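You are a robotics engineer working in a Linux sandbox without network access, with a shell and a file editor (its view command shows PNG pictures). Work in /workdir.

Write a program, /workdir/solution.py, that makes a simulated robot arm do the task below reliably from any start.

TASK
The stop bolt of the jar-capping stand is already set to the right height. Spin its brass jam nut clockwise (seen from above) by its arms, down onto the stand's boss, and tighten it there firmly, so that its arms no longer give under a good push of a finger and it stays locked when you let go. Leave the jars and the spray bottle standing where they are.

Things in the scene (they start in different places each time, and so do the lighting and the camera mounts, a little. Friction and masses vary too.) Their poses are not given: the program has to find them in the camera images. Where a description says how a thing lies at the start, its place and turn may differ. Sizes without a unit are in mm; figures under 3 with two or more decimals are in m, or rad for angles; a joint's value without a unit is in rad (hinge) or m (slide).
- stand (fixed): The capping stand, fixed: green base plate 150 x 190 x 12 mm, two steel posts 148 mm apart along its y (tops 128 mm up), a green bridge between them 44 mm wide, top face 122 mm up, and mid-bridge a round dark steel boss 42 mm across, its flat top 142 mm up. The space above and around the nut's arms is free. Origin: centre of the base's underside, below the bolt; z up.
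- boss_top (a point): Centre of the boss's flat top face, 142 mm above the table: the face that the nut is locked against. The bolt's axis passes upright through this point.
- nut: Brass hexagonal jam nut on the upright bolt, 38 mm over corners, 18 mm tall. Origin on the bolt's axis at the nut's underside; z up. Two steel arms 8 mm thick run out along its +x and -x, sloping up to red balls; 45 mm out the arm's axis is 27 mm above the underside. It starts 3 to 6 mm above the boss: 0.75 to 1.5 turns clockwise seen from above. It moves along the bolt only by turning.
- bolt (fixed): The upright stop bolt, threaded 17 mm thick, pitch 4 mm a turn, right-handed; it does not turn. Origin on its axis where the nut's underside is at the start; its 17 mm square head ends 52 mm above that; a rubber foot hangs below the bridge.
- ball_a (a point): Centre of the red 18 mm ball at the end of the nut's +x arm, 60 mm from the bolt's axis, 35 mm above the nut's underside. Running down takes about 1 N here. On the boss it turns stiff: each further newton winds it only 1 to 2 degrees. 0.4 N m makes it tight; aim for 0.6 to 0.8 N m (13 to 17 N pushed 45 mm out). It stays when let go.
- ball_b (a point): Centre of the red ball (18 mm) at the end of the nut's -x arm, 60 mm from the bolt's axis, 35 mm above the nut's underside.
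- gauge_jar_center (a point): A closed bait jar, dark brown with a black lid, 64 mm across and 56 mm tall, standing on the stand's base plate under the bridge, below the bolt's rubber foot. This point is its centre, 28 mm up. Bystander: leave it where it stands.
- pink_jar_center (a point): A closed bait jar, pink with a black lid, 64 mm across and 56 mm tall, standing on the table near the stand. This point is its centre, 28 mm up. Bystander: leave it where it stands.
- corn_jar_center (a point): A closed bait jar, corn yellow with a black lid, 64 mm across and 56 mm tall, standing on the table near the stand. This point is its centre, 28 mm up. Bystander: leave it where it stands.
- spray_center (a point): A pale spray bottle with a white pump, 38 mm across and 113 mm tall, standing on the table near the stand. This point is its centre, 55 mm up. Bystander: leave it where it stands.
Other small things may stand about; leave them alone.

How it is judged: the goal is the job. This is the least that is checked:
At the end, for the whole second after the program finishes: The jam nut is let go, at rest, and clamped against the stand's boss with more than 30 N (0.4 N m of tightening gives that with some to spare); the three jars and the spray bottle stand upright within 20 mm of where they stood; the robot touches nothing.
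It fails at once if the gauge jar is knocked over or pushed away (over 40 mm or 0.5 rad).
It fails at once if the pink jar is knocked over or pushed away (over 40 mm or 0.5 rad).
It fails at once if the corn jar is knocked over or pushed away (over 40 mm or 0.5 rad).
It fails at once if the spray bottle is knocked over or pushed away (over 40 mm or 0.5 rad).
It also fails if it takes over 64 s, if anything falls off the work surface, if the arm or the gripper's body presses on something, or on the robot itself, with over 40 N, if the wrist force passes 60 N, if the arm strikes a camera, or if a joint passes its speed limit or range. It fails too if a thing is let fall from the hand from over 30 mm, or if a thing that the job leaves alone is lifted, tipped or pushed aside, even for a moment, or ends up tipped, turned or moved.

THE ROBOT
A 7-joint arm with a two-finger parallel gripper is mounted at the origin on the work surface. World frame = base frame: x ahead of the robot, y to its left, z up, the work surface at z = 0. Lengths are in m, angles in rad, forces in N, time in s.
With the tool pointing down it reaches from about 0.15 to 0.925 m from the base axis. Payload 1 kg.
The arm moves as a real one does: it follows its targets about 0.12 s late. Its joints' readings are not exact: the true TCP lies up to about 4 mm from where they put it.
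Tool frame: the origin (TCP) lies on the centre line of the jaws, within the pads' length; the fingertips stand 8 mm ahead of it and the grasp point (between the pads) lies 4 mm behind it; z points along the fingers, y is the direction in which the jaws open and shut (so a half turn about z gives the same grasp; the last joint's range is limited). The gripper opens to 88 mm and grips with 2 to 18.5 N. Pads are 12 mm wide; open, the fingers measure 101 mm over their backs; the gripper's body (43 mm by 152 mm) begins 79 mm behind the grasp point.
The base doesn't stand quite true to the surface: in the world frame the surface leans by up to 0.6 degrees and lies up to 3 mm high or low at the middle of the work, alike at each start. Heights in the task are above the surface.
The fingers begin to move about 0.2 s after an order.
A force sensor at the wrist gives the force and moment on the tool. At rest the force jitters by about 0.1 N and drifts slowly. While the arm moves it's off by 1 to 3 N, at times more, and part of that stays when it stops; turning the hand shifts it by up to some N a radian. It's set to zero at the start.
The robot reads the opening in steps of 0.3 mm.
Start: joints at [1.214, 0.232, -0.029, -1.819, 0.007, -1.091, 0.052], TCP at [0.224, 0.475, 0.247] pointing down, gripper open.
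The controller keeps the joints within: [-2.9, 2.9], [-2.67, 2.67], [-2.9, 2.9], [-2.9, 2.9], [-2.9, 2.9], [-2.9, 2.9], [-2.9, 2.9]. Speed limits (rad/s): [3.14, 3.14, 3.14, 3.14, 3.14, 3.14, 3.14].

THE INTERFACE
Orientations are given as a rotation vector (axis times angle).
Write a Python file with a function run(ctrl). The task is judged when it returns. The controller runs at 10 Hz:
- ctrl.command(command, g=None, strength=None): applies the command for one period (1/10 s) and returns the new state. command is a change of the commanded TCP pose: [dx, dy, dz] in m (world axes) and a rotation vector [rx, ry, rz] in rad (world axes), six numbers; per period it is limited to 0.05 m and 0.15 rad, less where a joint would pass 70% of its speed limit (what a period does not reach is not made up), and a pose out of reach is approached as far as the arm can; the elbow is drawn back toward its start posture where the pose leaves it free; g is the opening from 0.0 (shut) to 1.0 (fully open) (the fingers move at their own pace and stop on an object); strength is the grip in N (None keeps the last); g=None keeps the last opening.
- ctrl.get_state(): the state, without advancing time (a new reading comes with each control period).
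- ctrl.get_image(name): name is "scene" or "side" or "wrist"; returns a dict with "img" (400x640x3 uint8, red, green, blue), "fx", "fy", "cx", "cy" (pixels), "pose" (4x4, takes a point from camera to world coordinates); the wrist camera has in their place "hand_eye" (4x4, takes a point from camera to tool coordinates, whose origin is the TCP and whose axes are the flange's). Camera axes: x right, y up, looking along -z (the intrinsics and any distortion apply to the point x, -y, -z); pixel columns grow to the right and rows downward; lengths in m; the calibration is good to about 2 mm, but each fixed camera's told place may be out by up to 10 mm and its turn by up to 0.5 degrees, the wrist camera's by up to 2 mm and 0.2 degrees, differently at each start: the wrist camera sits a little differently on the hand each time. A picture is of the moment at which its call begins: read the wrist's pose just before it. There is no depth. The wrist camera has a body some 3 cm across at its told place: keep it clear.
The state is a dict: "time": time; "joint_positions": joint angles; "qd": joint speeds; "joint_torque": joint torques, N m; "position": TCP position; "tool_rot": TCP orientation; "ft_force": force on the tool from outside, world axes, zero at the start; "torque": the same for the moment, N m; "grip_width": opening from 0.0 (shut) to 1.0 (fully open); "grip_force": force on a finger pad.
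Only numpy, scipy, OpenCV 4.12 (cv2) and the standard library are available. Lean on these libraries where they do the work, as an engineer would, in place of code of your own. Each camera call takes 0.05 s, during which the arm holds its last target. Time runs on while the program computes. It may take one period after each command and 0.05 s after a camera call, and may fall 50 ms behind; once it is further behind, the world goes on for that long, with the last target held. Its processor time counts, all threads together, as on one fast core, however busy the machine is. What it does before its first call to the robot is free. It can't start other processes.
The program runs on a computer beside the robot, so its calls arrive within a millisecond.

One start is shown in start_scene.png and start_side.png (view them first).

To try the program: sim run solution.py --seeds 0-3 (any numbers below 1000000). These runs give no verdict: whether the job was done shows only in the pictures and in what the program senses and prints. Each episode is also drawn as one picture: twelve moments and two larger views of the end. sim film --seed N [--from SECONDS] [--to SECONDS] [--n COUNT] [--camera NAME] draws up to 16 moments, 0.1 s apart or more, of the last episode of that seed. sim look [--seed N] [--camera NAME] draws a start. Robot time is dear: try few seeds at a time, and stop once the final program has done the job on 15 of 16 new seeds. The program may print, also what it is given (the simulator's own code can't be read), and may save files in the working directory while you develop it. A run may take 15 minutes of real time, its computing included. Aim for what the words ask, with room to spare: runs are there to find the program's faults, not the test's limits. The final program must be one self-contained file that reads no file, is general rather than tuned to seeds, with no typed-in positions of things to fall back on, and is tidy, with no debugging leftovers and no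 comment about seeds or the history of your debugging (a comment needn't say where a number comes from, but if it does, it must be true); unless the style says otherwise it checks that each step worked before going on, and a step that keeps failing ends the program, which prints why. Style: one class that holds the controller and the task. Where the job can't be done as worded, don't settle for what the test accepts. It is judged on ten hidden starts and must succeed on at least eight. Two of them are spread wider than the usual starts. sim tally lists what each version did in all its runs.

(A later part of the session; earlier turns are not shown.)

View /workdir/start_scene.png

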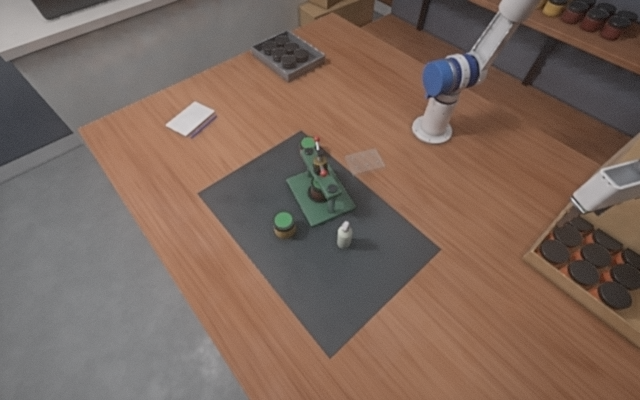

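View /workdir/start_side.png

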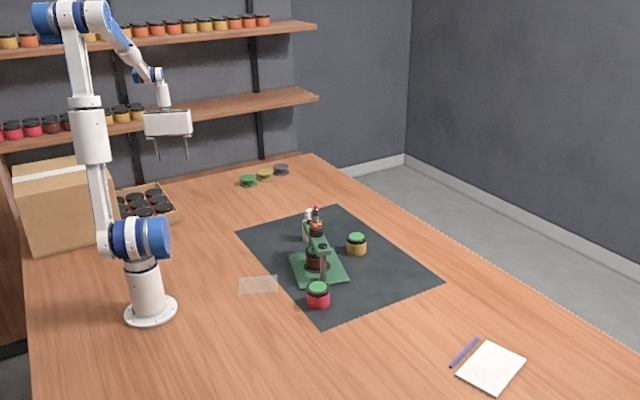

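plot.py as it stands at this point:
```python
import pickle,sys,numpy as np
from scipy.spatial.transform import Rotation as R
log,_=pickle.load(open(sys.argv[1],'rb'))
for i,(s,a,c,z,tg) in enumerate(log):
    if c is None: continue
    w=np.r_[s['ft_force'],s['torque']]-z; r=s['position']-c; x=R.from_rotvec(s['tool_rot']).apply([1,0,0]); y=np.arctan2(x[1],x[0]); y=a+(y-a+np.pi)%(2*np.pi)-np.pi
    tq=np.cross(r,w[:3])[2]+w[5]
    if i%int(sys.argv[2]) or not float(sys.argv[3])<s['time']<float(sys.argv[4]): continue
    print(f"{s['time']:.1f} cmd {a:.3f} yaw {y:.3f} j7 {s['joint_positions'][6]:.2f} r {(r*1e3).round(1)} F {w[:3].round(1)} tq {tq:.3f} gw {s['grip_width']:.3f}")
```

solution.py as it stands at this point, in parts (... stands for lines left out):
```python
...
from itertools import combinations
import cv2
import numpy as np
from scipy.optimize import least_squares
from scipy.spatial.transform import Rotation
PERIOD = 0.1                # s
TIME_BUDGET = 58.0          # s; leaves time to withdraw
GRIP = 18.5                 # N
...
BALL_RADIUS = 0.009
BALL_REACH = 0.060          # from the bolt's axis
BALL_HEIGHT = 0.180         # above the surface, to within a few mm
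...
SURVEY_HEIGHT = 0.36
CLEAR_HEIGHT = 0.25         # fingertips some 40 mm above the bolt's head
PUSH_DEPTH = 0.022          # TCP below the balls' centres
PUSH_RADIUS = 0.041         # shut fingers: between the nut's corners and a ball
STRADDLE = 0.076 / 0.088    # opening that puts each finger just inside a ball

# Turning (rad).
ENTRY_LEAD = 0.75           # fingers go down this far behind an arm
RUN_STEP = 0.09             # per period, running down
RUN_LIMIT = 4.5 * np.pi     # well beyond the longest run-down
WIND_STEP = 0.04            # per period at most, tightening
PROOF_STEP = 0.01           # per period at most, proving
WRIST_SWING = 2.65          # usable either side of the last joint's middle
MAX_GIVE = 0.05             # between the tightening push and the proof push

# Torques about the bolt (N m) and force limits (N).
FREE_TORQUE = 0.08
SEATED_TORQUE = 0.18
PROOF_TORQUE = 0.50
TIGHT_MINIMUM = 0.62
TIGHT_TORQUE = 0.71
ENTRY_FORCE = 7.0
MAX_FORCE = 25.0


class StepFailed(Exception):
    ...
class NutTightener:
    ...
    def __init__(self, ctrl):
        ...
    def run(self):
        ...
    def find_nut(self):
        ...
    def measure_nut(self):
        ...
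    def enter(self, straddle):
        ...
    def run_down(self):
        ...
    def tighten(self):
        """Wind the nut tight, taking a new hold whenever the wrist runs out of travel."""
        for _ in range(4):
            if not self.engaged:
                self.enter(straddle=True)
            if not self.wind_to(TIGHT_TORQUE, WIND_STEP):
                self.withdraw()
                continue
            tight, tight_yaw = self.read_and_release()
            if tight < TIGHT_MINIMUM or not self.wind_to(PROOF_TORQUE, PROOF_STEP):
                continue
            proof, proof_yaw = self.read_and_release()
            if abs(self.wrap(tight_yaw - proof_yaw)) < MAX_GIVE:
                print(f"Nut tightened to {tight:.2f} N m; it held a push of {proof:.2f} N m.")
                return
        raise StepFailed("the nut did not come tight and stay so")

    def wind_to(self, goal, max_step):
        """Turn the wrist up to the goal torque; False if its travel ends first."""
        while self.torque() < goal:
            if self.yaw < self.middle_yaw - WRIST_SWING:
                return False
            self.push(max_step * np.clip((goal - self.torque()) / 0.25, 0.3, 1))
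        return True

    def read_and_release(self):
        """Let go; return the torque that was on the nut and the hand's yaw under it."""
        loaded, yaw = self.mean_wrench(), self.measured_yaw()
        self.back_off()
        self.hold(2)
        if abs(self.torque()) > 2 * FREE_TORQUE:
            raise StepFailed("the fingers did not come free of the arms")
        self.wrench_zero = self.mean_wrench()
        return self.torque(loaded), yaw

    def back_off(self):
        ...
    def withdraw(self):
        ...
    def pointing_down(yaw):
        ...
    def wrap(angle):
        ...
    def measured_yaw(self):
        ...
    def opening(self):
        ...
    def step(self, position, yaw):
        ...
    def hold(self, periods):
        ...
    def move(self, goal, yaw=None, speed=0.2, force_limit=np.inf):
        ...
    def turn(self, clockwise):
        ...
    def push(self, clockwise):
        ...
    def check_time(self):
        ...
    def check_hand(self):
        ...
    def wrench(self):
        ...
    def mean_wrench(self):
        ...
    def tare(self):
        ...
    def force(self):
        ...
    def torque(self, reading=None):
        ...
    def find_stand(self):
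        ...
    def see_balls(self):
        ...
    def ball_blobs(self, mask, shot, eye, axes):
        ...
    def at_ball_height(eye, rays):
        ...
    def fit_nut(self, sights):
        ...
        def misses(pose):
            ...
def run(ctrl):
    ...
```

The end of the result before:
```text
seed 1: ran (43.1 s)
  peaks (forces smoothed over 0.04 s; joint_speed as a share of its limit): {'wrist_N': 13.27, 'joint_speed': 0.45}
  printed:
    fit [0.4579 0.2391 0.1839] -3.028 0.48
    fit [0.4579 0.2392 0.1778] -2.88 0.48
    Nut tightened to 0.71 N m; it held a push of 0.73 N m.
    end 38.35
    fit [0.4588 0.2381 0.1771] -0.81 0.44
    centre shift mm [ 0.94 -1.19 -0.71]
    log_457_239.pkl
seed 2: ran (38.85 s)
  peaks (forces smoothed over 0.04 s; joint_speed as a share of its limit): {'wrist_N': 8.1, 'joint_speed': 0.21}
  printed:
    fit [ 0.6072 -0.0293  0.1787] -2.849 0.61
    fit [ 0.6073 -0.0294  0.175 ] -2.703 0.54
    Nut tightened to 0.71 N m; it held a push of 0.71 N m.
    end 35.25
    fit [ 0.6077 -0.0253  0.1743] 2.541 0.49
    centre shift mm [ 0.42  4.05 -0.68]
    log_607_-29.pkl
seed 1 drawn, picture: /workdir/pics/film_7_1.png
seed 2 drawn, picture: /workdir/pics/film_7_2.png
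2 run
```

```bash
cd /workdir; python3 plot.py log_607_-29.pkl 1 23.5 36;  python3 plot.py log_457_239.pkl 2 22 39
```

View /workdir/pics/film_7_2.png

```text
23.6 cmd -0.382 yaw -0.382 j7 0.38 r [  0.1  -0.1 -22. ] F [-0.  -0.   0.1] tq 0.009 gw 0.865
23.6 cmd -0.382 yaw -0.382 j7 0.38 r [  0.1  -0.1 -22.1] F [0.1 0.1 0.2] tq -0.012 gw 0.865
23.8 cmd -0.382 yaw -0.390 j7 0.39 r [  0.1  -0.  -22.2] F [0.4 0.1 0.2] tq 0.002 gw 0.865
23.9 cmd -0.422 yaw -0.419 j7 0.41 r [ -0.2   0.5 -22.3] F [ 0.3 -0.4  0.2] tq 0.014 gw 0.865
23.9 cmd -0.462 yaw -0.456 j7 0.45 r [ -0.9   0.1 -22.7] F [-0.2 -0.4 -0.1] tq -0.001 gw 0.865
24.1 cmd -0.502 yaw -0.496 j7 0.48 r [ -1.    0.1 -22.8] F [ 0.  -0.4 -0.2] tq 0.016 gw 0.865
24.1 cmd -0.542 yaw -0.536 j7 0.52 r [ -0.9   0.1 -22.8] F [ 0.2  0.1 -0.2] tq 0.013 gw 0.865
24.2 cmd -0.582 yaw -0.576 j7 0.56 r [ -0.9   0.1 -22.8] F [ 0.1 -0.1 -0.2] tq 0.008 gw 0.865
24.4 cmd -0.622 yaw -0.616 j7 0.59 r [ -0.8   0.1 -22.8] F [-0.4 -0.4  0. ] tq -0.000 gw 0.865
24.4 cmd -0.662 yaw -0.656 j7 0.63 r [ -0.8   0.1 -22.8] F [-0.1 -0.1 -0.1] tq -0.005 gw 0.865
24.6 cmd -0.702 yaw -0.696 j7 0.67 r [ -0.8   0.1 -22.8] F [ 0.2 -0.2  0.2] tq 0.006 gw 0.865
24.6 cmd -0.742 yaw -0.736 j7 0.71 r [ -0.8   0.1 -22.8] F [ 0.3 -0.4 -0.2] tq -0.014 gw 0.865
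24.8 cmd -0.782 yaw -0.776 j7 0.74 r [ -0.8   0.1 -22.8] F [-0.3 -0.  -0.5] tq -0.006 gw 0.865
24.9 cmd -0.822 yaw -0.816 j7 0.78 r [ -0.8   0.1 -22.9] F [-0.1  0.3 -0.3] tq 0.010 gw 0.865
24.9 cmd -0.862 yaw -0.856 j7 0.82 r [ -0.8   0.1 -22.8] F [ 0.2  0.7 -0.3] tq -0.003 gw 0.865
25.1 cmd -0.902 yaw -0.893 j7 0.85 r [ -0.7  -0.1 -22.8] F [ 0.  0. -1.] tq 0.300 gw 0.865
25.1 cmd -0.942 yaw -0.933 j7 0.89 r [ -0.7  -0.  -22.9] F [ 0.1  0.2 -0.7] tq 0.293 gw 0.865
25.2 cmd -0.982 yaw -0.972 j7 0.93 r [ -0.7   0.1 -22.9] F [ 0.  -0.4 -0.7] tq 0.309 gw 0.865
25.4 cmd -1.022 yaw -1.012 j7 0.97 r [ -0.7   0.2 -22.9] F [-0.6 -0.5 -0.6] tq 0.340 gw 0.865
25.4 cmd -1.062 yaw -1.052 j7 1.00 r [ -0.8   0.3 -22.9] F [-0.3 -0.2 -0.7] tq 0.332 gw 0.865
25.6 cmd -1.102 yaw -1.091 j7 1.04 r [ -0.8   0.4 -22.9] F [-0.3 -0.1  0.1] tq 0.364 gw 0.865
25.6 cmd -1.142 yaw -1.131 j7 1.08 r [ -0.8   0.5 -22.9] F [-0.2  0.3  0.3] tq 0.384 gw 0.865
25.8 cmd -1.182 yaw -1.171 j7 1.12 r [ -0.8   0.6 -22.9] F [-0.   0.   0.4] tq 0.393 gw 0.865
25.9 cmd -1.222 yaw -1.211 j7 1.16 r [ -0.9   0.7 -22.9] F [-0.3  0.2  0.2] tq 0.411 gw 0.865
25.9 cmd -1.262 yaw -1.250 j7 1.19 r [ -0.9   0.9 -22.9] F [-0.4  0.4  0.1] tq 0.431 gw 0.865
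26.1 cmd -1.302 yaw -1.290 j7 1.23 r [ -0.9   1.  -22.9] F [-0.5  0.8  0.3] tq 0.455 gw 0.865
26.1 cmd -1.342 yaw -1.330 j7 1.27 r [ -0.9   1.1 -22.9] F [-0.4  0.6 -0.1] tq 0.481 gw 0.865
26.2 cmd -1.382 yaw -1.369 j7 1.31 r [ -0.9   1.2 -22.9] F [-0.6  0.4  0.3] tq 0.481 gw 0.865
26.4 cmd -1.418 yaw -1.406 j7 1.34 r [ -0.9   1.3 -22.9] F [-0.2  0.7  0.2] tq 0.491 gw 0.865
26.4 cmd -1.455 yaw -1.442 j7 1.38 r [ -0.9   1.4 -22.9] F [-0.3  0.5  0.2] tq 0.522 gw 0.865
26.6 cmd -1.490 yaw -1.476 j7 1.41 r [ -0.9   1.5 -22.9] F [-0.3  0.6  0.1] tq 0.526 gw 0.865
26.6 cmd -1.520 yaw -1.508 j7 1.44 r [ -0.8   1.6 -22.9] F [-0.1  0.7  0.5] tq 0.538 gw 0.865
26.8 cmd -1.550 yaw -1.539 j7 1.47 r [ -0.8   1.6 -22.9] F [-0.2  1.1  0. ] tq 0.553 gw 0.865
26.9 cmd -1.577 yaw -1.568 j7 1.50 r [ -0.8   1.7 -22.9] F [-0.6  1.7 -0.4] tq 0.571 gw 0.865
26.9 cmd -1.602 yaw -1.594 j7 1.53 r [ -0.8   1.7 -22.9] F [-1.2  2.3 -1. ] tq 0.577 gw 0.865
27.1 cmd -1.624 yaw -1.618 j7 1.55 r [ -0.7   1.8 -22.9] F [-1.   3.  -1.4] tq 0.590 gw 0.865
27.1 cmd -1.646 yaw -1.640 j7 1.57 r [ -0.7   1.8 -22.9] F [-1.   3.9 -1.9] tq 0.588 gw 0.865
27.2 cmd -1.665 yaw -1.660 j7 1.60 r [ -0.7   1.8 -22.9] F [-1.2  4.6 -1.7] tq 0.603 gw 0.865
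27.4 cmd -1.684 yaw -1.679 j7 1.62 r [ -0.6   1.9 -23. ] F [-2.7  5.3  0.2] tq 0.624 gw 0.865
27.4 cmd -1.701 yaw -1.696 j7 1.63 r [ -0.6   1.9 -23. ] F [-3.7  5.4  1.1] tq 0.625 gw 0.865
27.6 cmd -1.715 yaw -1.711 j7 1.65 r [ -0.6   1.9 -23. ] F [-4.2  5.2  0.7] tq 0.625 gw 0.865
27.6 cmd -1.729 yaw -1.725 j7 1.66 r [ -0.5   2.  -22.9] F [-5.   5.3  0.2] tq 0.627 gw 0.865
27.8 cmd -1.743 yaw -1.738 j7 1.68 r [ -0.5   2.  -23. ] F [-4.7  5.8  0.3] tq 0.641 gw 0.865
27.9 cmd -1.756 yaw -1.751 j7 1.69 r [ -0.5   2.  -22.9] F [-4.8  5.3  0.2] tq 0.641 gw 0.865
27.9 cmd -1.768 yaw -1.764 j7 1.71 r [ -0.5   2.1 -22.9] F [-4.5  5.7  0.1] tq 0.649 gw 0.865
28.1 cmd -1.780 yaw -1.776 j7 1.72 r [ -0.5   2.1 -22.9] F [-4.5  5.2 -0.2] tq 0.637 gw 0.865
28.1 cmd -1.792 yaw -1.788 j7 1.73 r [ -0.5   2.1 -22.9] F [-4.2  5.4 -0.2] tq 0.664 gw 0.865
28.2 cmd -1.804 yaw -1.800 j7 1.75 r [ -0.5   2.1 -22.9] F [-3.6  5.2 -0.3] tq 0.673 gw 0.865
28.4 cmd -1.816 yaw -1.811 j7 1.76 r [ -0.5   2.2 -22.9] F [-3.8  5.3  0.1] tq 0.672 gw 0.865
28.4 cmd -1.828 yaw -1.823 j7 1.77 r [ -0.5   2.2 -22.9] F [-3.8  5.7 -0.2] tq 0.666 gw 0.865
28.6 cmd -1.840 yaw -1.835 j7 1.79 r [ -0.4   2.2 -22.9] F [-3.9  5.6 -0. ] tq 0.673 gw 0.865
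28.6 cmd -1.852 yaw -1.847 j7 1.80 r [ -0.4   2.3 -22.9] F [-3.5  5.4 -0.3] tq 0.677 gw 0.865
28.8 cmd -1.864 yaw -1.859 j7 1.81 r [ -0.4   2.3 -22.9] F [-3.6  5.7 -0.3] tq 0.689 gw 0.865
28.9 cmd -1.876 yaw -1.871 j7 1.82 r [ -0.4   2.3 -22.9] F [-3.6  5.6 -0. ] tq 0.685 gw 0.865
28.9 cmd -1.888 yaw -1.883 j7 1.84 r [ -0.4   2.3 -23. ] F [-3.7  5.5 -0.2] tq 0.689 gw 0.865
29.1 cmd -1.900 yaw -1.895 j7 1.85 r [ -0.4   2.4 -22.9] F [-3.4  5.3 -0.1] tq 0.700 gw 0.865
29.1 cmd -1.912 yaw -1.907 j7 1.86 r [ -0.4   2.4 -22.9] F [-3.5  5.5 -0.1] tq 0.708 gw 0.865
29.2 cmd -1.924 yaw -1.919 j7 1.88 r [ -0.3   2.4 -22.9] F [-3.6  5.4 -0.2] tq 0.710 gw 0.865
29.4 cmd -1.936 yaw -1.928 j7 1.89 r [ -0.3   2.4 -22.9] F [-3.7  5.6 -0.2] tq 0.711 gw 0.865
29.4 cmd -1.936 yaw -1.931 j7 1.89 r [ -0.3   2.4 -22.9] F [-3.5  5.7 -0.2] tq 0.714 gw 0.865
29.6 cmd -1.936 yaw -1.932 j7 1.89 r [ -0.3   2.4 -22.9] F [-3.6  5.6 -0.2] tq 0.711 gw 0.865
29.6 cmd -1.936 yaw -1.928 j7 1.89 r [ -0.3   2.4 -22.9] F [-3.6  5.4  0. ] tq 0.410 gw 0.865
29.8 cmd -1.896 yaw -1.902 j7 1.87 r [  1.1   0.5 -22.4] F [-1.   3.8 -1.6] tq 0.116 gw 0.862
29.9 cmd -1.856 yaw -1.867 j7 1.84 r [  1.6  -1.4 -21.7] F [-0.5  2.4 -1.4] tq 0.084 gw 0.865
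29.9 cmd -1.816 yaw -1.830 j7 1.80 r [  1.8  -3.2 -21.2] F [-0.8  0.6 -0.4] tq 0.033 gw 0.865
30.1 cmd -1.776 yaw -1.795 j7 1.77 r [  1.9  -4.6 -20.9] F [ 0.1  0.1 -0.1] tq -0.003 gw 0.865
30.1 cmd -1.756 yaw -1.772 j7 1.75 r [  1.4  -3.9 -21.1] F [-0.4  0.4 -0. ] tq 0.009 gw 0.865
30.2 cmd -1.756 yaw -1.763 j7 1.75 r [  0.9  -2.5 -21.5] F [-0.3  0.6 -0.2] tq 0.006 gw 0.865
30.4 cmd -1.756 yaw -1.759 j7 1.75 r [  0.6  -1.5 -21.7] F [-0.3  0.3 -0. ] tq -0.009 gw 0.865
30.4 cmd -1.756 yaw -1.757 j7 1.75 r [  0.4  -0.8 -21.8] F [-0.1  0.2 -0.1] tq -0.007 gw 0.865
30.6 cmd -1.756 yaw -1.756 j7 1.75 r [  0.3  -0.4 -21.9] F [-0.1  0.4 -0.2] tq 0.012 gw 0.865
30.6 cmd -1.756 yaw -1.758 j7 1.75 r [  0.2  -0.2 -21.9] F [-0.3 -0.1 -0. ] tq 0.001 gw 0.865
30.8 cmd -1.766 yaw -1.765 j7 1.76 r [  0.2  -0.2 -21.9] F [-0. -0. -0.] tq 0.015 gw 0.865
30.9 cmd -1.776 yaw -1.774 j7 1.76 r [  0.2  -0.2 -21.9] F [-0.  -0.  -0.1] tq 0.002 gw 0.865
30.9 cmd -1.786 yaw -1.784 j7 1.77 r [  0.2  -0.1 -21.9] F [-0.1 -0.2 -0. ] tq 0.018 gw 0.865
31.1 cmd -1.796 yaw -1.794 j7 1.78 r [  0.2   0.1 -21.9] F [ 0.2 -0.1 -0.3] tq 0.009 gw 0.865
31.1 cmd -1.806 yaw -1.804 j7 1.79 r [  0.1   0.1 -21.9] F [ 0.1  0.1 -0.1] tq 0.006 gw 0.865
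31.2 cmd -1.816 yaw -1.814 j7 1.80 r [  0.   -0.1 -21.9] F [ 0.2 -0.2 -0.1] tq -0.002 gw 0.865
31.4 cmd -1.826 yaw -1.824 j7 1.81 r [ -0.1  -0.1 -21.8] F [-0.  -0.3 -0.1] tq 0.005 gw 0.865
31.4 cmd -1.836 yaw -1.834 j7 1.82 r [ -0.2  -0.  -21.8] F [ 0.2  0.1 -0.1] tq -0.008 gw 0.865
31.6 cmd -1.846 yaw -1.844 j7 1.83 r [ -0.2  -0.  -21.7] F [-0.1  0.1 -0.5] tq 0.007 gw 0.865
31.6 cmd -1.856 yaw -1.854 j7 1.84 r [ -0.3   0.  -21.7] F [ 0.3 -0.   0.1] tq 0.000 gw 0.865
31.8 cmd -1.866 yaw -1.864 j7 1.85 r [ -0.3  -0.  -21.7] F [ 0.3 -0.4 -0.1] tq -0.007 gw 0.865
31.9 cmd -1.876 yaw -1.874 j7 1.86 r [ -0.1   0.2 -21.8] F [ 0.2  0.6 -0. ] tq 0.002 gw 0.865
31.9 cmd -1.886 yaw -1.884 j7 1.87 r [  0.    0.5 -21.9] F [-0.1  0.7  0.1] tq 0.035 gw 0.865
32.0 cmd -1.896 yaw -1.893 j7 1.88 r [  0.2   0.8 -21.9] F [-0.1  1.3  0.3] tq 0.050 gw 0.865
32.1 cmd -1.906 yaw -1.903 j7 1.89 r [  0.3   1.1 -21.9] F [0.  1.8 0.5] tq 0.059 gw 0.865
32.2 cmd -1.916 yaw -1.913 j7 1.90 r [  0.5   1.4 -21.9] F [0.3 2.3 0.3] tq 0.107 gw 0.865
32.4 cmd -1.926 yaw -1.922 j7 1.91 r [  0.6   1.7 -21.9] F [0.8 3.1 0.5] tq 0.134 gw 0.865
32.5 cmd -1.936 yaw -1.929 j7 1.92 r [  0.6   1.8 -21.9] F [0.7 3.1 0.5] tq 0.511 gw 0.865
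32.5 cmd -1.946 yaw -1.936 j7 1.92 r [  0.6   1.8 -21.9] F [0.6 3.2 0.6] tq 0.719 gw 0.865
32.6 cmd -1.946 yaw -1.940 j7 1.93 r [  0.6   1.8 -21.9] F [0.5 3.6 0.3] tq 0.727 gw 0.865
32.8 cmd -1.946 yaw -1.942 j7 1.93 r [  0.6   1.7 -21.9] F [0.7 4.7 0.6] tq 0.715 gw 0.865
32.9 cmd -1.946 yaw -1.938 j7 1.93 r [  0.6   1.7 -21.9] F [-0.5  5.6  2.6] tq 0.404 gw 0.865
33.0 cmd -1.906 yaw -1.912 j7 1.90 r [  0.6   0.7 -22.2] F [-0.8  4.6  1.9] tq 0.145 gw 0.862
33.0 cmd -1.866 yaw -1.876 j7 1.87 r [  0.2  -0.7 -22.4] F [-0.4  3.4  1.4] tq 0.112 gw 0.862
33.1 cmd -1.826 yaw -1.839 j7 1.84 r [ -0.1  -2.2 -22.5] F [-0.4  2.   1.2] tq 0.074 gw 0.865
33.2 cmd -1.786 yaw -1.805 j7 1.81 r [ -0.4  -3.5 -22.7] F [-0.   0.6  0.3] tq 0.036 gw 0.865
33.4 cmd -1.766 yaw -1.783 j7 1.78 r [ -0.6  -4.1 -22.7] F [ 0.3  0.1 -0. ] tq 0.002 gw 0.865
33.5 cmd -1.766 yaw -1.774 j7 1.78 r [ -0.5  -3.4 -22.6] F [ 0.1 -0.  -0. ] tq -0.000 gw 0.865
33.5 cmd -1.766 yaw -1.771 j7 1.78 r [ -0.3  -2.4 -22.3] F [-0.1  0.2  0.1] tq -0.003 gw 0.865
33.6 cmd -1.766 yaw -1.769 j7 1.77 r [ -0.1  -2.  -22.1] F [-0.   0.1  0. ] tq 0.017 gw 0.865
33.8 cmd -1.766 yaw -1.768 j7 1.77 r [ -0.1  -1.7 -22. ] F [ 0.1  0.  -0.2] tq 0.003 gw 0.865
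33.9 cmd -1.766 yaw -1.759 j7 1.77 r [ -0.  -1. -22.] F [-0.7 -0.1 -0.2] tq 0.001 gw 0.865
34.0 cmd -1.726 yaw -1.732 j7 1.74 r [  0.    0.4 -22. ] F [ 0.  -0.6 -0.1] tq -0.007 gw 0.865
34.0 cmd -1.706 yaw -1.712 j7 1.73 r [  0.2   0.8 -21.7] F [ 0.2 -0.1  0.1] tq -0.014 gw 0.865
34.1 cmd -1.706 yaw -1.707 j7 1.72 r [ -1.    0.5 -20. ] F [-0.1  0.   0.1] tq 0.009 gw 0.865
34.2 cmd -1.706 yaw -1.705 j7 1.72 r [ -1.3   0.3 -14. ] F [ 0.8 -0.6 -0.2] tq 0.013 gw 0.865
34.4 cmd -1.706 yaw -1.705 j7 1.72 r [-0.6  0.2 -3.3] F [-0.6  0.1  0.8] tq 0.003 gw 0.865
34.5 cmd -1.706 yaw -1.705 j7 1.72 r [-0.1  0.1 10.1] F [ 0.2 -0.3 -0.3] tq -0.012 gw 0.865
34.5 cmd -1.706 yaw -1.705 j7 1.72 r [ 0.2  0.  24.9] F [-0.6  0.9 -0.4] tq -0.001 gw 0.865
34.6 cmd -1.706 yaw -1.706 j7 1.72 r [ 0.3 -0.1 39.8] F [ 0.4 -0.2 -0. ] tq 0.004 gw 0.865
34.8 cmd -1.706 yaw -1.706 j7 1.72 r [ 0.4 -0.3 53.3] F [-0.2 -0.2 -0.1] tq -0.013 gw 0.865
34.9 cmd -1.706 yaw -1.706 j7 1.72 r [ 0.4 -0.4 64.1] F [ 0.  -0.5  0.4] tq 0.006 gw 0.865
35.0 cmd -1.706 yaw -1.706 j7 1.72 r [ 0.4 -0.2 71.2] F [-0.1 -0.   0.1] tq -0.003 gw 0.865
35.0 cmd -1.706 yaw -1.706 j7 1.72 r [ 0.2 -0.1 74.2] F [-0.2 -0.2 -0.1] tq -0.007 gw 0.865
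35.1 cmd -1.706 yaw -1.706 j7 1.72 r [-0.  -0.1 74.6] F [-0.  -0.3 -0.1] tq -0.004 gw 0.865
35.2 cmd -1.706 yaw -1.706 j7 1.72 r [-0.1 -0.  74.7] F [-0.  -0.  -0.3] tq -0.009 gw 0.865
35.4 cmd -1.706 yaw -1.706 j7 1.72 r [-0.1  0.1 74.8] F [-0.  -0.3 -0.5] tq -0.012 gw 0.865
35.5 cmd -1.706 yaw -1.708 j7 1.72 r [-0.3  3.  75.6] F [-0.2  0.3 -0.1] tq 0.002 gw 0.865
35.5 cmd -1.706 yaw -1.709 j7 1.74 r [-3.1 10.9 75.6] F [-0.3 -0.  -0.1] tq -0.002 gw 0.865
35.6 cmd -1.706 yaw -1.708 j7 1.76 r [-7.3 24.3 75.3] F [0.2 0.6 0.1] tq -0.007 gw 0.865
35.8 cmd -1.706 yaw -1.706 j7 1.79 r [-11.9  39.7  75.3] F [ 0.6 -0.3 -0. ] tq -0.026 gw 0.865
35.9 cmd -1.706 yaw -1.704 j7 1.81 r [-16.1  53.7  75.3] F [ 0.4 -0.   0.5] tq -0.009 gw 0.865
36.0 cmd -1.706 yaw -1.704 j7 1.83 r [-19.2  63.6  75.3] F [-0.2 -0.2 -0.7] tq 0.016 gw 0.865
22.2 cmd 0.412 yaw 0.414 j7 0.21 r [-71.2   1.9  72.1] F [ 0.5  0.2 -0.1] tq -0.015 gw 0.865
22.4 cmd 0.474 yaw 0.475 j7 0.15 r [-69.8   2.3  71.6] F [ 0.4  0.  -0.1] tq -0.003 gw 0.865
22.6 cmd 0.596 yaw 0.590 j7 0.02 r [-65.6   1.2  70.5] F [-0.1 -0.5  0.5] tq 0.056 gw 0.865
22.9 cmd 0.771 yaw 0.760 j7 -0.15 r [-60.1   1.2  69. ] F [ 0.8  0.5 -0. ] tq -0.036 gw 0.865
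23.1 cmd 0.987 yaw 0.972 j7 -0.37 r [-53.2   1.   67. ] F [ 0.7  0.4 -0.8] tq -0.015 gw 0.865
23.2 cmd 1.232 yaw 1.214 j7 -0.62 r [-45.2   0.8  64.8] F [ 0.5  0.3 -0.1] tq -0.006 gw 0.865
23.4 cmd 1.493 yaw 1.473 j7 -0.89 r [-36.7   0.5  62.4] F [0.4 0.9 0.2] tq -0.027 gw 0.865
23.6 cmd 1.754 yaw 1.733 j7 -1.15 r [-28.1   0.3  60. ] F [-0.2  0.7 -0. ] tq -0.011 gw 0.865
23.9 cmd 1.999 yaw 1.978 j7 -1.40 r [-20.    0.1  57.7] F [ 0.9  0.7 -0.1] tq -0.027 gw 0.865
24.1 cmd 2.215 yaw 2.196 j7 -1.62 r [-12.9  -0.1  55.7] F [ 1.   1.7 -0. ] tq -0.019 gw 0.865
24.2 cmd 2.389 yaw 2.372 j7 -1.80 r [-7.1 -0.3 54. ] F [1.4 1.  0.6] tq -0.011 gw 0.865
24.4 cmd 2.511 yaw 2.498 j7 -1.93 r [-2.9 -0.4 52.8] F [1.1 1.2 0.3] tq -0.008 gw 0.865
24.6 cmd 2.574 yaw 2.566 j7 -2.00 r [-0.8  0.1 52.2] F [ 0.9  1.9 -0.4] tq -0.017 gw 0.865
24.9 cmd 2.582 yaw 2.581 j7 -2.02 r [ 0.  -0.1 52.2] F [1.1 1.4 0.1] tq -0.019 gw 0.865
25.1 cmd 2.582 yaw 2.582 j7 -2.02 r [ 0.1 -0.2 52.2] F [ 0.9  1.4 -0.1] tq -0.022 gw 0.865
25.2 cmd 2.582 yaw 2.582 j7 -2.02 r [ 0.1 -0.1 52.1] F [0.1 0.  0.1] tq 0.007 gw 0.865
25.4 cmd 2.582 yaw 2.582 j7 -2.03 r [ 1.2  0.6 49.9] F [ 0.1 -0.2  0.1] tq 0.004 gw 0.865
25.6 cmd 2.582 yaw 2.582 j7 -2.03 r [ 0.6  0.3 40.7] F [-0.1  0.1 -0.1] tq 0.018 gw 0.865
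25.9 cmd 2.582 yaw 2.582 j7 -2.03 r [ 0.2  0.1 27.4] F [0.6 0.3 0.2] tq 0.011 gw 0.865
26.1 cmd 2.582 yaw 2.582 j7 -2.03 r [ 0.1 -0.  12.1] F [ 0.8 -0.1  0.4] tq -0.000 gw 0.865
26.2 cmd 2.582 yaw 2.582 j7 -2.03 r [ 0.  -0.1 -2.5] F [ 0.7 -0.3 -0.3] tq 0.006 gw 0.865
26.4 cmd 2.582 yaw 2.582 j7 -2.03 r [  0.   -0.1 -14.1] F [-0.2  0.  -0.3] tq 0.005 gw 0.865
26.6 cmd 2.582 yaw 2.582 j7 -2.03 r [  0.   -0.1 -20.6] F [-0.  -0.   0.2] tq -0.002 gw 0.865
26.9 cmd 2.582 yaw 2.582 j7 -2.03 r [  0.1  -0.1 -21.9] F [0.  0.  0.2] tq -0.016 gw 0.865
27.1 cmd 2.582 yaw 2.582 j7 -2.03 r [ -0.2  -0.2 -22.1] F [-0.   0.1  0.2] tq 0.012 gw 0.865
27.2 cmd 2.582 yaw 2.575 j7 -2.03 r [ -0.6  -0.4 -22.4] F [-0.1  0.   0.1] tq 0.006 gw 0.865
27.4 cmd 2.502 yaw 2.507 j7 -1.97 r [ -0.4  -0.4 -22.3] F [ 0.1  0.2 -0.7] tq -0.000 gw 0.865
27.6 cmd 2.422 yaw 2.428 j7 -1.89 r [ -0.4  -0.3 -22.4] F [ 0.2 -0.4 -0.5] tq 0.007 gw 0.865
27.9 cmd 2.342 yaw 2.348 j7 -1.82 r [ -0.3  -0.3 -22.4] F [-0.   0.  -0.1] tq -0.003 gw 0.865
28.1 cmd 2.262 yaw 2.268 j7 -1.75 r [ -0.2  -0.2 -22.4] F [ 0.3 -0.1 -0.2] tq 0.009 gw 0.865
28.2 cmd 2.182 yaw 2.188 j7 -1.67 r [ -0.2  -0.2 -22.4] F [ 0.2 -0.5 -0.2] tq -0.005 gw 0.865
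28.4 cmd 2.102 yaw 2.108 j7 -1.60 r [ -0.2  -0.2 -22.4] F [ 0.2 -0.6 -0.2] tq 0.007 gw 0.865
28.6 cmd 2.022 yaw 2.031 j7 -1.52 r [  0.   -0.8 -22.4] F [ 0.4 -1.7  0. ] tq 0.327 gw 0.865
28.9 cmd 1.942 yaw 1.952 j7 -1.45 r [ -0.   -0.6 -22.4] F [ 0.8 -1.3 -0.3] tq 0.366 gw 0.865
29.1 cmd 1.862 yaw 1.872 j7 -1.37 r [ -0.1  -0.5 -22.4] F [ 1.2 -0.9 -0.6] tq 0.387 gw 0.865
29.2 cmd 1.782 yaw 1.793 j7 -1.30 r [ -0.1  -0.3 -22.4] F [ 0.6 -0.8 -0.7] tq 0.420 gw 0.865
29.4 cmd 1.702 yaw 1.713 j7 -1.22 r [ -0.1  -0.1 -22.4] F [ 1.1 -0.8 -0.4] tq 0.452 gw 0.865
29.6 cmd 1.622 yaw 1.634 j7 -1.14 r [ -0.1   0.  -22.4] F [ 1.3 -0.9 -0.8] tq 0.488 gw 0.865
29.9 cmd 1.547 yaw 1.559 j7 -1.07 r [ -0.    0.2 -22.4] F [ 1.6 -0.8 -0.7] tq 0.507 gw 0.865
30.1 cmd 1.480 yaw 1.492 j7 -1.01 r [ -0.    0.3 -22.4] F [ 1.3 -0.7 -0.5] tq 0.534 gw 0.865
30.2 cmd 1.422 yaw 1.430 j7 -0.95 r [ -0.    0.4 -22.3] F [ 1.9 -0.1 -1.8] tq 0.552 gw 0.865
30.4 cmd 1.369 yaw 1.375 j7 -0.89 r [  0.    0.5 -22.3] F [ 2.9  0.4 -3.6] tq 0.580 gw 0.865
30.6 cmd 1.325 yaw 1.330 j7 -0.85 r [  0.    0.6 -22.3] F [ 3.2  1.1 -4.3] tq 0.599 gw 0.865
30.9 cmd 1.288 yaw 1.291 j7 -0.81 r [  0.    0.6 -22.3] F [ 3.5  1.3 -5.4] tq 0.596 gw 0.865
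31.1 cmd 1.250 yaw 1.254 j7 -0.77 r [  0.1   0.7 -22.3] F [ 3.6  2.4 -5.5] tq 0.633 gw 0.865
31.2 cmd 1.222 yaw 1.225 j7 -0.74 r [  0.1   0.7 -22.3] F [ 2.9  2.4 -3.9] tq 0.631 gw 0.865
31.4 cmd 1.198 yaw 1.200 j7 -0.71 r [  0.2   0.7 -22.3] F [ 2.7  2.5 -6.5] tq 0.630 gw 0.865
31.6 cmd 1.173 yaw 1.176 j7 -0.69 r [  0.2   0.8 -22.2] F [ 3.5  3.1 -7.5] tq 0.669 gw 0.865
31.9 cmd 1.149 yaw 1.151 j7 -0.66 r [  0.2   0.8 -22.2] F [ 3.4  3.2 -7.4] tq 0.661 gw 0.865
32.0 cmd 1.125 yaw 1.128 j7 -0.64 r [  0.2   0.8 -22.2] F [ 3.6  3.1 -7.8] tq 0.686 gw 0.865
32.2 cmd 1.101 yaw 1.104 j7 -0.61 r [  0.2   0.9 -22.2] F [ 3.4  3.  -7.7] tq 0.684 gw 0.865
32.5 cmd 1.077 yaw 1.080 j7 -0.59 r [  0.3   0.9 -22.2] F [ 3.6  3.4 -7.9] tq 0.690 gw 0.865
32.6 cmd 1.053 yaw 1.056 j7 -0.56 r [  0.3   0.9 -22.2] F [ 3.9  3.  -8. ] tq 0.703 gw 0.865
32.9 cmd 1.029 yaw 1.032 j7 -0.54 r [  0.3   1.  -22.2] F [ 3.9  3.1 -7.8] tq 0.708 gw 0.865
33.0 cmd 1.005 yaw 1.010 j7 -0.52 r [  0.4   1.  -22.2] F [ 3.9  3.2 -7.8] tq 0.723 gw 0.865
33.2 cmd 1.005 yaw 1.006 j7 -0.51 r [  0.4   1.  -22.2] F [ 3.9  3.1 -8. ] tq 0.724 gw 0.865
33.5 cmd 1.045 yaw 1.037 j7 -0.54 r [  0.5  -0.1 -21.4] F [ 0.4  1.  -0.6] tq 0.089 gw 0.865
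33.6 cmd 1.125 yaw 1.106 j7 -0.60 r [  0.8  -3.  -21. ] F [-0.1 -0.9  0.1] tq 0.027 gw 0.865
33.9 cmd 1.145 yaw 1.139 j7 -0.63 r [  0.4  -1.6 -21.5] F [ 0.1 -1.1 -0.1] tq 0.020 gw 0.865
34.0 cmd 1.145 yaw 1.143 j7 -0.63 r [  0.1  -0.5 -21.9] F [-0.3 -1.4 -0.2] tq 0.030 gw 0.865
34.2 cmd 1.145 yaw 1.143 j7 -0.63 r [  0.   -0.2 -22. ] F [-0.1  0.   0.2] tq -0.004 gw 0.865
34.5 cmd 1.125 yaw 1.126 j7 -0.61 r [  0.1  -0.1 -21.9] F [0.  0.2 0.1] tq -0.000 gw 0.865
34.6 cmd 1.105 yaw 1.107 j7 -0.59 r [  0.   -0.1 -21.9] F [-0.  -0.   0.5] tq -0.012 gw 0.865
34.9 cmd 1.085 yaw 1.087 j7 -0.57 r [ -0.1   0.1 -21.9] F [-0.1 -0.1 -0. ] tq -0.016 gw 0.865
35.0 cmd 1.065 yaw 1.066 j7 -0.55 r [ -0.1  -0.2 -21.8] F [ 0.  -0.1  0. ] tq 0.007 gw 0.865
35.2 cmd 1.045 yaw 1.047 j7 -0.53 r [ -0.1   0.  -21.8] F [ 0.5  0.4 -0.2] tq 0.038 gw 0.865
35.5 cmd 1.025 yaw 1.027 j7 -0.51 r [  0.3   0.6 -21.7] F [ 2.   1.7 -1.4] tq 0.098 gw 0.865
35.6 cmd 1.005 yaw 1.010 j7 -0.50 r [  0.6   0.9 -21.7] F [ 2.7  1.8 -2. ] tq 0.402 gw 0.865
35.9 cmd 0.991 yaw 0.997 j7 -0.48 r [  0.6   1.  -21.7] F [ 3.4  2.3 -2.4] tq 0.711 gw 0.865
36.0 cmd 0.991 yaw 0.993 j7 -0.48 r [  0.6   0.9 -21.7] F [ 3.3  3.1 -2.2] tq 0.700 gw 0.865
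36.2 cmd 1.031 yaw 1.024 j7 -0.51 r [  0.2   0.2 -22. ] F [0.  2.3 1.2] tq 0.067 gw 0.865
36.5 cmd 1.091 yaw 1.078 j7 -0.56 r [ -0.5  -1.8 -22.6] F [-0.1  0.3  0.6] tq 0.009 gw 0.865
36.6 cmd 1.091 yaw 1.088 j7 -0.57 r [ -0.4  -1.5 -22.5] F [-0.   0.2  0.1] tq -0.013 gw 0.865
36.9 cmd 1.091 yaw 1.090 j7 -0.57 r [ -0.4  -0.7 -22.3] F [0.1 0.1 0.1] tq -0.018 gw 0.865
37.0 cmd 1.131 yaw 1.125 j7 -0.60 r [  0.1  -0.1 -21.9] F [-0.4 -0.1  0.1] tq 0.011 gw 0.865
37.2 cmd 1.151 yaw 1.149 j7 -0.62 r [ -0.7  -0.6 -19.9] F [-0.2  0.2 -0.2] tq 0.010 gw 0.865
37.5 cmd 1.151 yaw 1.151 j7 -0.62 r [-0.5 -0.5 -3.8] F [0.2 0.2 0.4] tq 0.015 gw 0.865
37.6 cmd 1.151 yaw 1.151 j7 -0.62 r [ 0.3 -0.2 23.5] F [ 0.5  0.4 -0.2] tq 0.013 gw 0.865
37.9 cmd 1.151 yaw 1.151 j7 -0.62 r [ 0.5 -0.3 51. ] F [-0.2 -0.4  0.3] tq 0.017 gw 0.865
38.0 cmd 1.151 yaw 1.150 j7 -0.62 r [ 0.6 -0.4 68.5] F [-0.1  0.3  0.1] tq 0.000 gw 0.865
38.2 cmd 1.151 yaw 1.150 j7 -0.62 r [ 0.2 -0.7 71.8] F [ 0.2 -0.   0. ] tq 0.013 gw 0.865
38.5 cmd 1.151 yaw 1.151 j7 -0.62 r [ 0.  -0.4 72. ] F [0.1 0.2 0. ] tq -0.006 gw 0.865
38.6 cmd 1.151 yaw 1.157 j7 -0.64 r [  0.  -10.3  72.7] F [ 0.4  1.2 -0.3] tq 0.021 gw 0.865
38.9 cmd 1.151 yaw 1.152 j7 -0.69 r [  0.6 -41.2  72.4] F [ 0.6 -0.6 -0.4] tq 0.037 gw 0.865
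```

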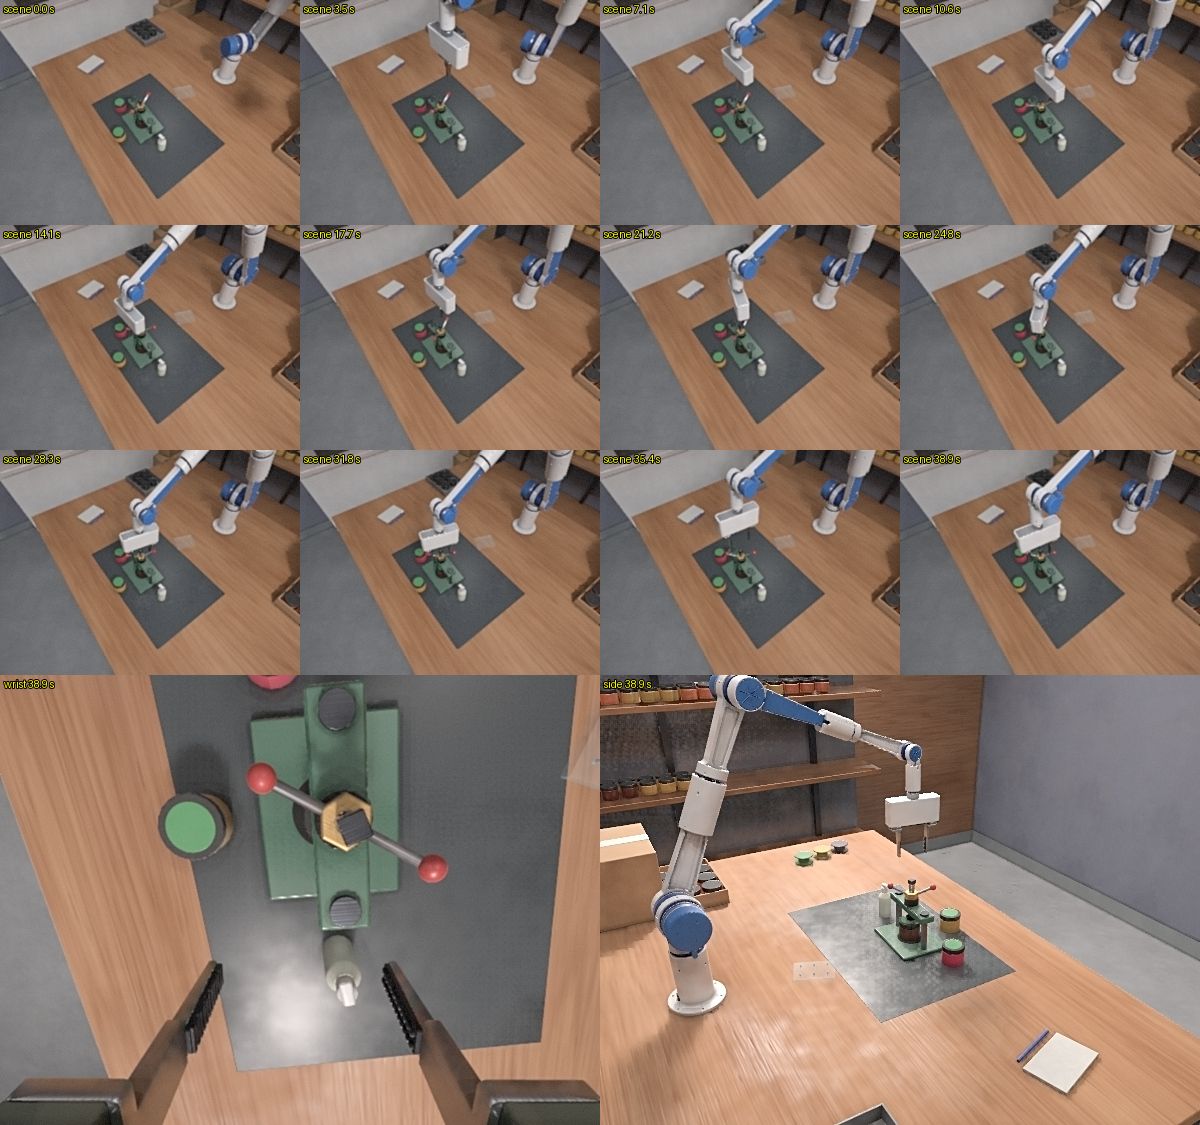

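```bash
cd /workdir; python3 - <<'E'
s=open('solution.py').read()
def rep(a,b):
    global s
    assert s.count(a)==1,a
    s=s.replace(a,b)
rep('''PROOF_STEP = 0.01           # per period at most, proving
WRIST_SWING = 2.65          #''','''PROOF_STEP = 0.0015         # per period; the wrist is very stiff in twist
PROOF_LEAD = 0.025          # the proof push starts this far short of the arms
WRIST_SWING = 2.6           #''')
rep("MAX_GIVE = 0.05             # between the tightening push and the proof push","MAX_GIVE = 0.02             # from the tightening push's yaw to the proof push's")
rep("PROOF_TORQUE = 0.50","PROOF_TORQUE = 0.48")
a=s.index("            if not self.wind_to(TIGHT_TORQUE"); b=s.index("    def read_and_release")
s=s[:a]+'''            if not self.wind():
                self.withdraw()
                continue
            tight, tight_yaw = self.read_and_release()
            if tight > TIGHT_MINIMUM and self.holds(tight_yaw):
                print(f"Nut tightened to {tight:.2f} N m; its arms did not give to a second push.")
                return
        raise StepFailed("the nut did not come tight and stay so")

    def wind(self):
        """Turn the wrist up to the tight torque; False if its travel ends first."""
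        while self.torque() < TIGHT_TORQUE:
            if self.yaw < self.middle_yaw - WRIST_SWING:
                return False
            self.push(WIND_STEP * np.clip((TIGHT_TORQUE - self.torque()) / 0.25, 0.3, 1))
        return True

    def holds(self, tight_yaw):
        """Whether the arms bear the proof torque at the place where they were left."""
        left_at = self.yaw + self.wrap(tight_yaw - self.yaw)
        self.move(self.target, left_at + PROOF_LEAD)
        while self.torque() < PROOF_TORQUE and self.yaw > left_at - MAX_GIVE:
            self.push(PROOF_STEP)
        proof, yaw = self.read_and_release()
        return proof > PROOF_TORQUE - FREE_TORQUE and abs(self.wrap(yaw - tight_yaw)) < MAX_GIVE

'''+s[b:]
rep("WIND_STEP = 0.04            # per period at most, tightening","WIND_STEP = 0.04            # per period at most, tightening")
open('solution.py','w').write(s)
t=open('tail.py').read()
t=t.replace("    t.run()\n","""    g=t.see_balls
    def see():
        r=g()
        if r is None: print('MISS at',t.state['time'])
        return r
    t.see_balls=see
    h=t.read_and_release
    def rr():
        r=h(); print('read',np.round(r,4)); return r
    t.read_and_release=rr
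    k=t.find_stand
    def fs():
        r=k(); print('stand',r); return r
    t.find_stand=fs
    t.run()
    print('j7 max',max(abs(l[0]['joint_positions'][6]) for l in sp.log))
""")
open('tail.py','w').write(t)
E
cat solution.py tail.py > dev.py; sim run dev.py --seeds 3-7
```

```text
seed 3: ran (43.15 s)
  peaks (forces smoothed over 0.04 s; joint_speed as a share of its limit): {'wrist_N': 8.93, 'joint_speed': 0.41}
  printed:
    stand [ 0.565 -0.065]
    fit [ 0.5498 -0.0941  0.18  ] -2.433 0.52
    fit [ 0.5498 -0.0939  0.1757] 2.584 0.6
    read [ 0.7096 -0.0185]
    read [ 0.6416 -0.019 ]
    Nut tightened to 0.71 N m; its arms did not give to a second push.
    j7 max 1.8585470898022767
    end 39.55
    fit [ 0.5502 -0.0942  0.174 ] -1.822 0.63
    centre shift mm [ 0.39 -0.3  -1.75]
    log_549_-93.pkl
seed 4: ran (42.35 s)
  peaks (forces smoothed over 0.04 s; joint_speed as a share of its limit): {'wrist_N': 11.37, 'joint_speed': 0.22}
  printed:
    stand [ 0.555 -0.04 ]
    fit [ 0.5512 -0.0579  0.1794] -2.567 0.56
    fit [ 0.5514 -0.0577  0.1733] -2.122 0.6
    read [ 0.7296 -1.4218]
    read [ 0.638  -1.4203]
    Nut tightened to 0.73 N m; its arms did not give to a second push.
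    j7 max 1.3533181035113997
    end 38.75
    fit [ 0.5505 -0.0566  0.1728] 3.064 0.3
    centre shift mm [-0.87  1.12 -0.51]
    log_551_-57.pkl
seed 5: ran (40.75 s)
  peaks (forces smoothed over 0.04 s; joint_speed as a share of its limit): {'wrist_N': 11.77, 'joint_speed': 0.39}
  printed:
    stand [0.67 0.01]
    fit [ 0.6628 -0.0218  0.1785] -3.102 0.58
    fit [ 0.6629 -0.0218  0.1744] 2.207 0.71
    read [ 0.73   -0.0534]
    read [ 0.5458 -0.0514]
    Nut tightened to 0.73 N m; its arms did not give to a second push.
    j7 max 1.325168370492243
    end 37.15
    fit [ 0.6634 -0.0216  0.1723] -1.852 0.6
    centre shift mm [ 0.56  0.18 -2.08]
    log_662_-21.pkl
seed 6: ran (43.05 s)
  peaks (forces smoothed over 0.04 s; joint_speed as a share of its limit): {'wrist_N': 11.12, 'joint_speed': 0.47}
  printed:
    stand [ 0.48  -0.035]
    fit [ 0.4598 -0.0632  0.1824] 1.973 0.57
    fit [ 0.46   -0.0633  0.1764] 2.815 0.46
    read [0.6977 0.6535]
    read [0.577  0.6547]
    Nut tightened to 0.70 N m; its arms did not give to a second push.
    j7 max 2.0764774647195727
    end 39.45
    fit [ 0.4614 -0.0637  0.1763] -1.146 0.38
    centre shift mm [ 1.45 -0.36 -0.13]
    log_459_-63.pkl
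seed 7: ran (38.65 s)
  peaks (forces smoothed over 0.04 s; joint_speed as a share of its limit): {'wrist_N': 9.27, 'joint_speed': 0.4}
  printed:
    stand [0.56 0.13]
    fit [0.5589 0.1233 0.1798] -1.61 0.48
    fit [0.5588 0.1233 0.1765] 2.511 0.67
    read [0.7043 0.1076]
    read [0.6584 0.1071]
    Nut tightened to 0.70 N m; its arms did not give to a second push.
    j7 max 1.3987047667999464
    end 35.05
    fit [0.559  0.1233 0.1763] -1.693 0.47
    centre shift mm [ 0.19 -0.08 -0.22]
    log_558_123.pkl
seed 3 drawn, picture: /workdir/pics/film_12_3.png
seed 4 drawn, picture: /workdir/pics/film_12_4.png
seed 5 drawn, picture: /workdir/pics/film_12_5.png
seed 6 drawn, picture: /workdir/pics/film_12_6.png
seed 7 drawn, picture: /workdir/pics/film_12_7.png
5 run
```

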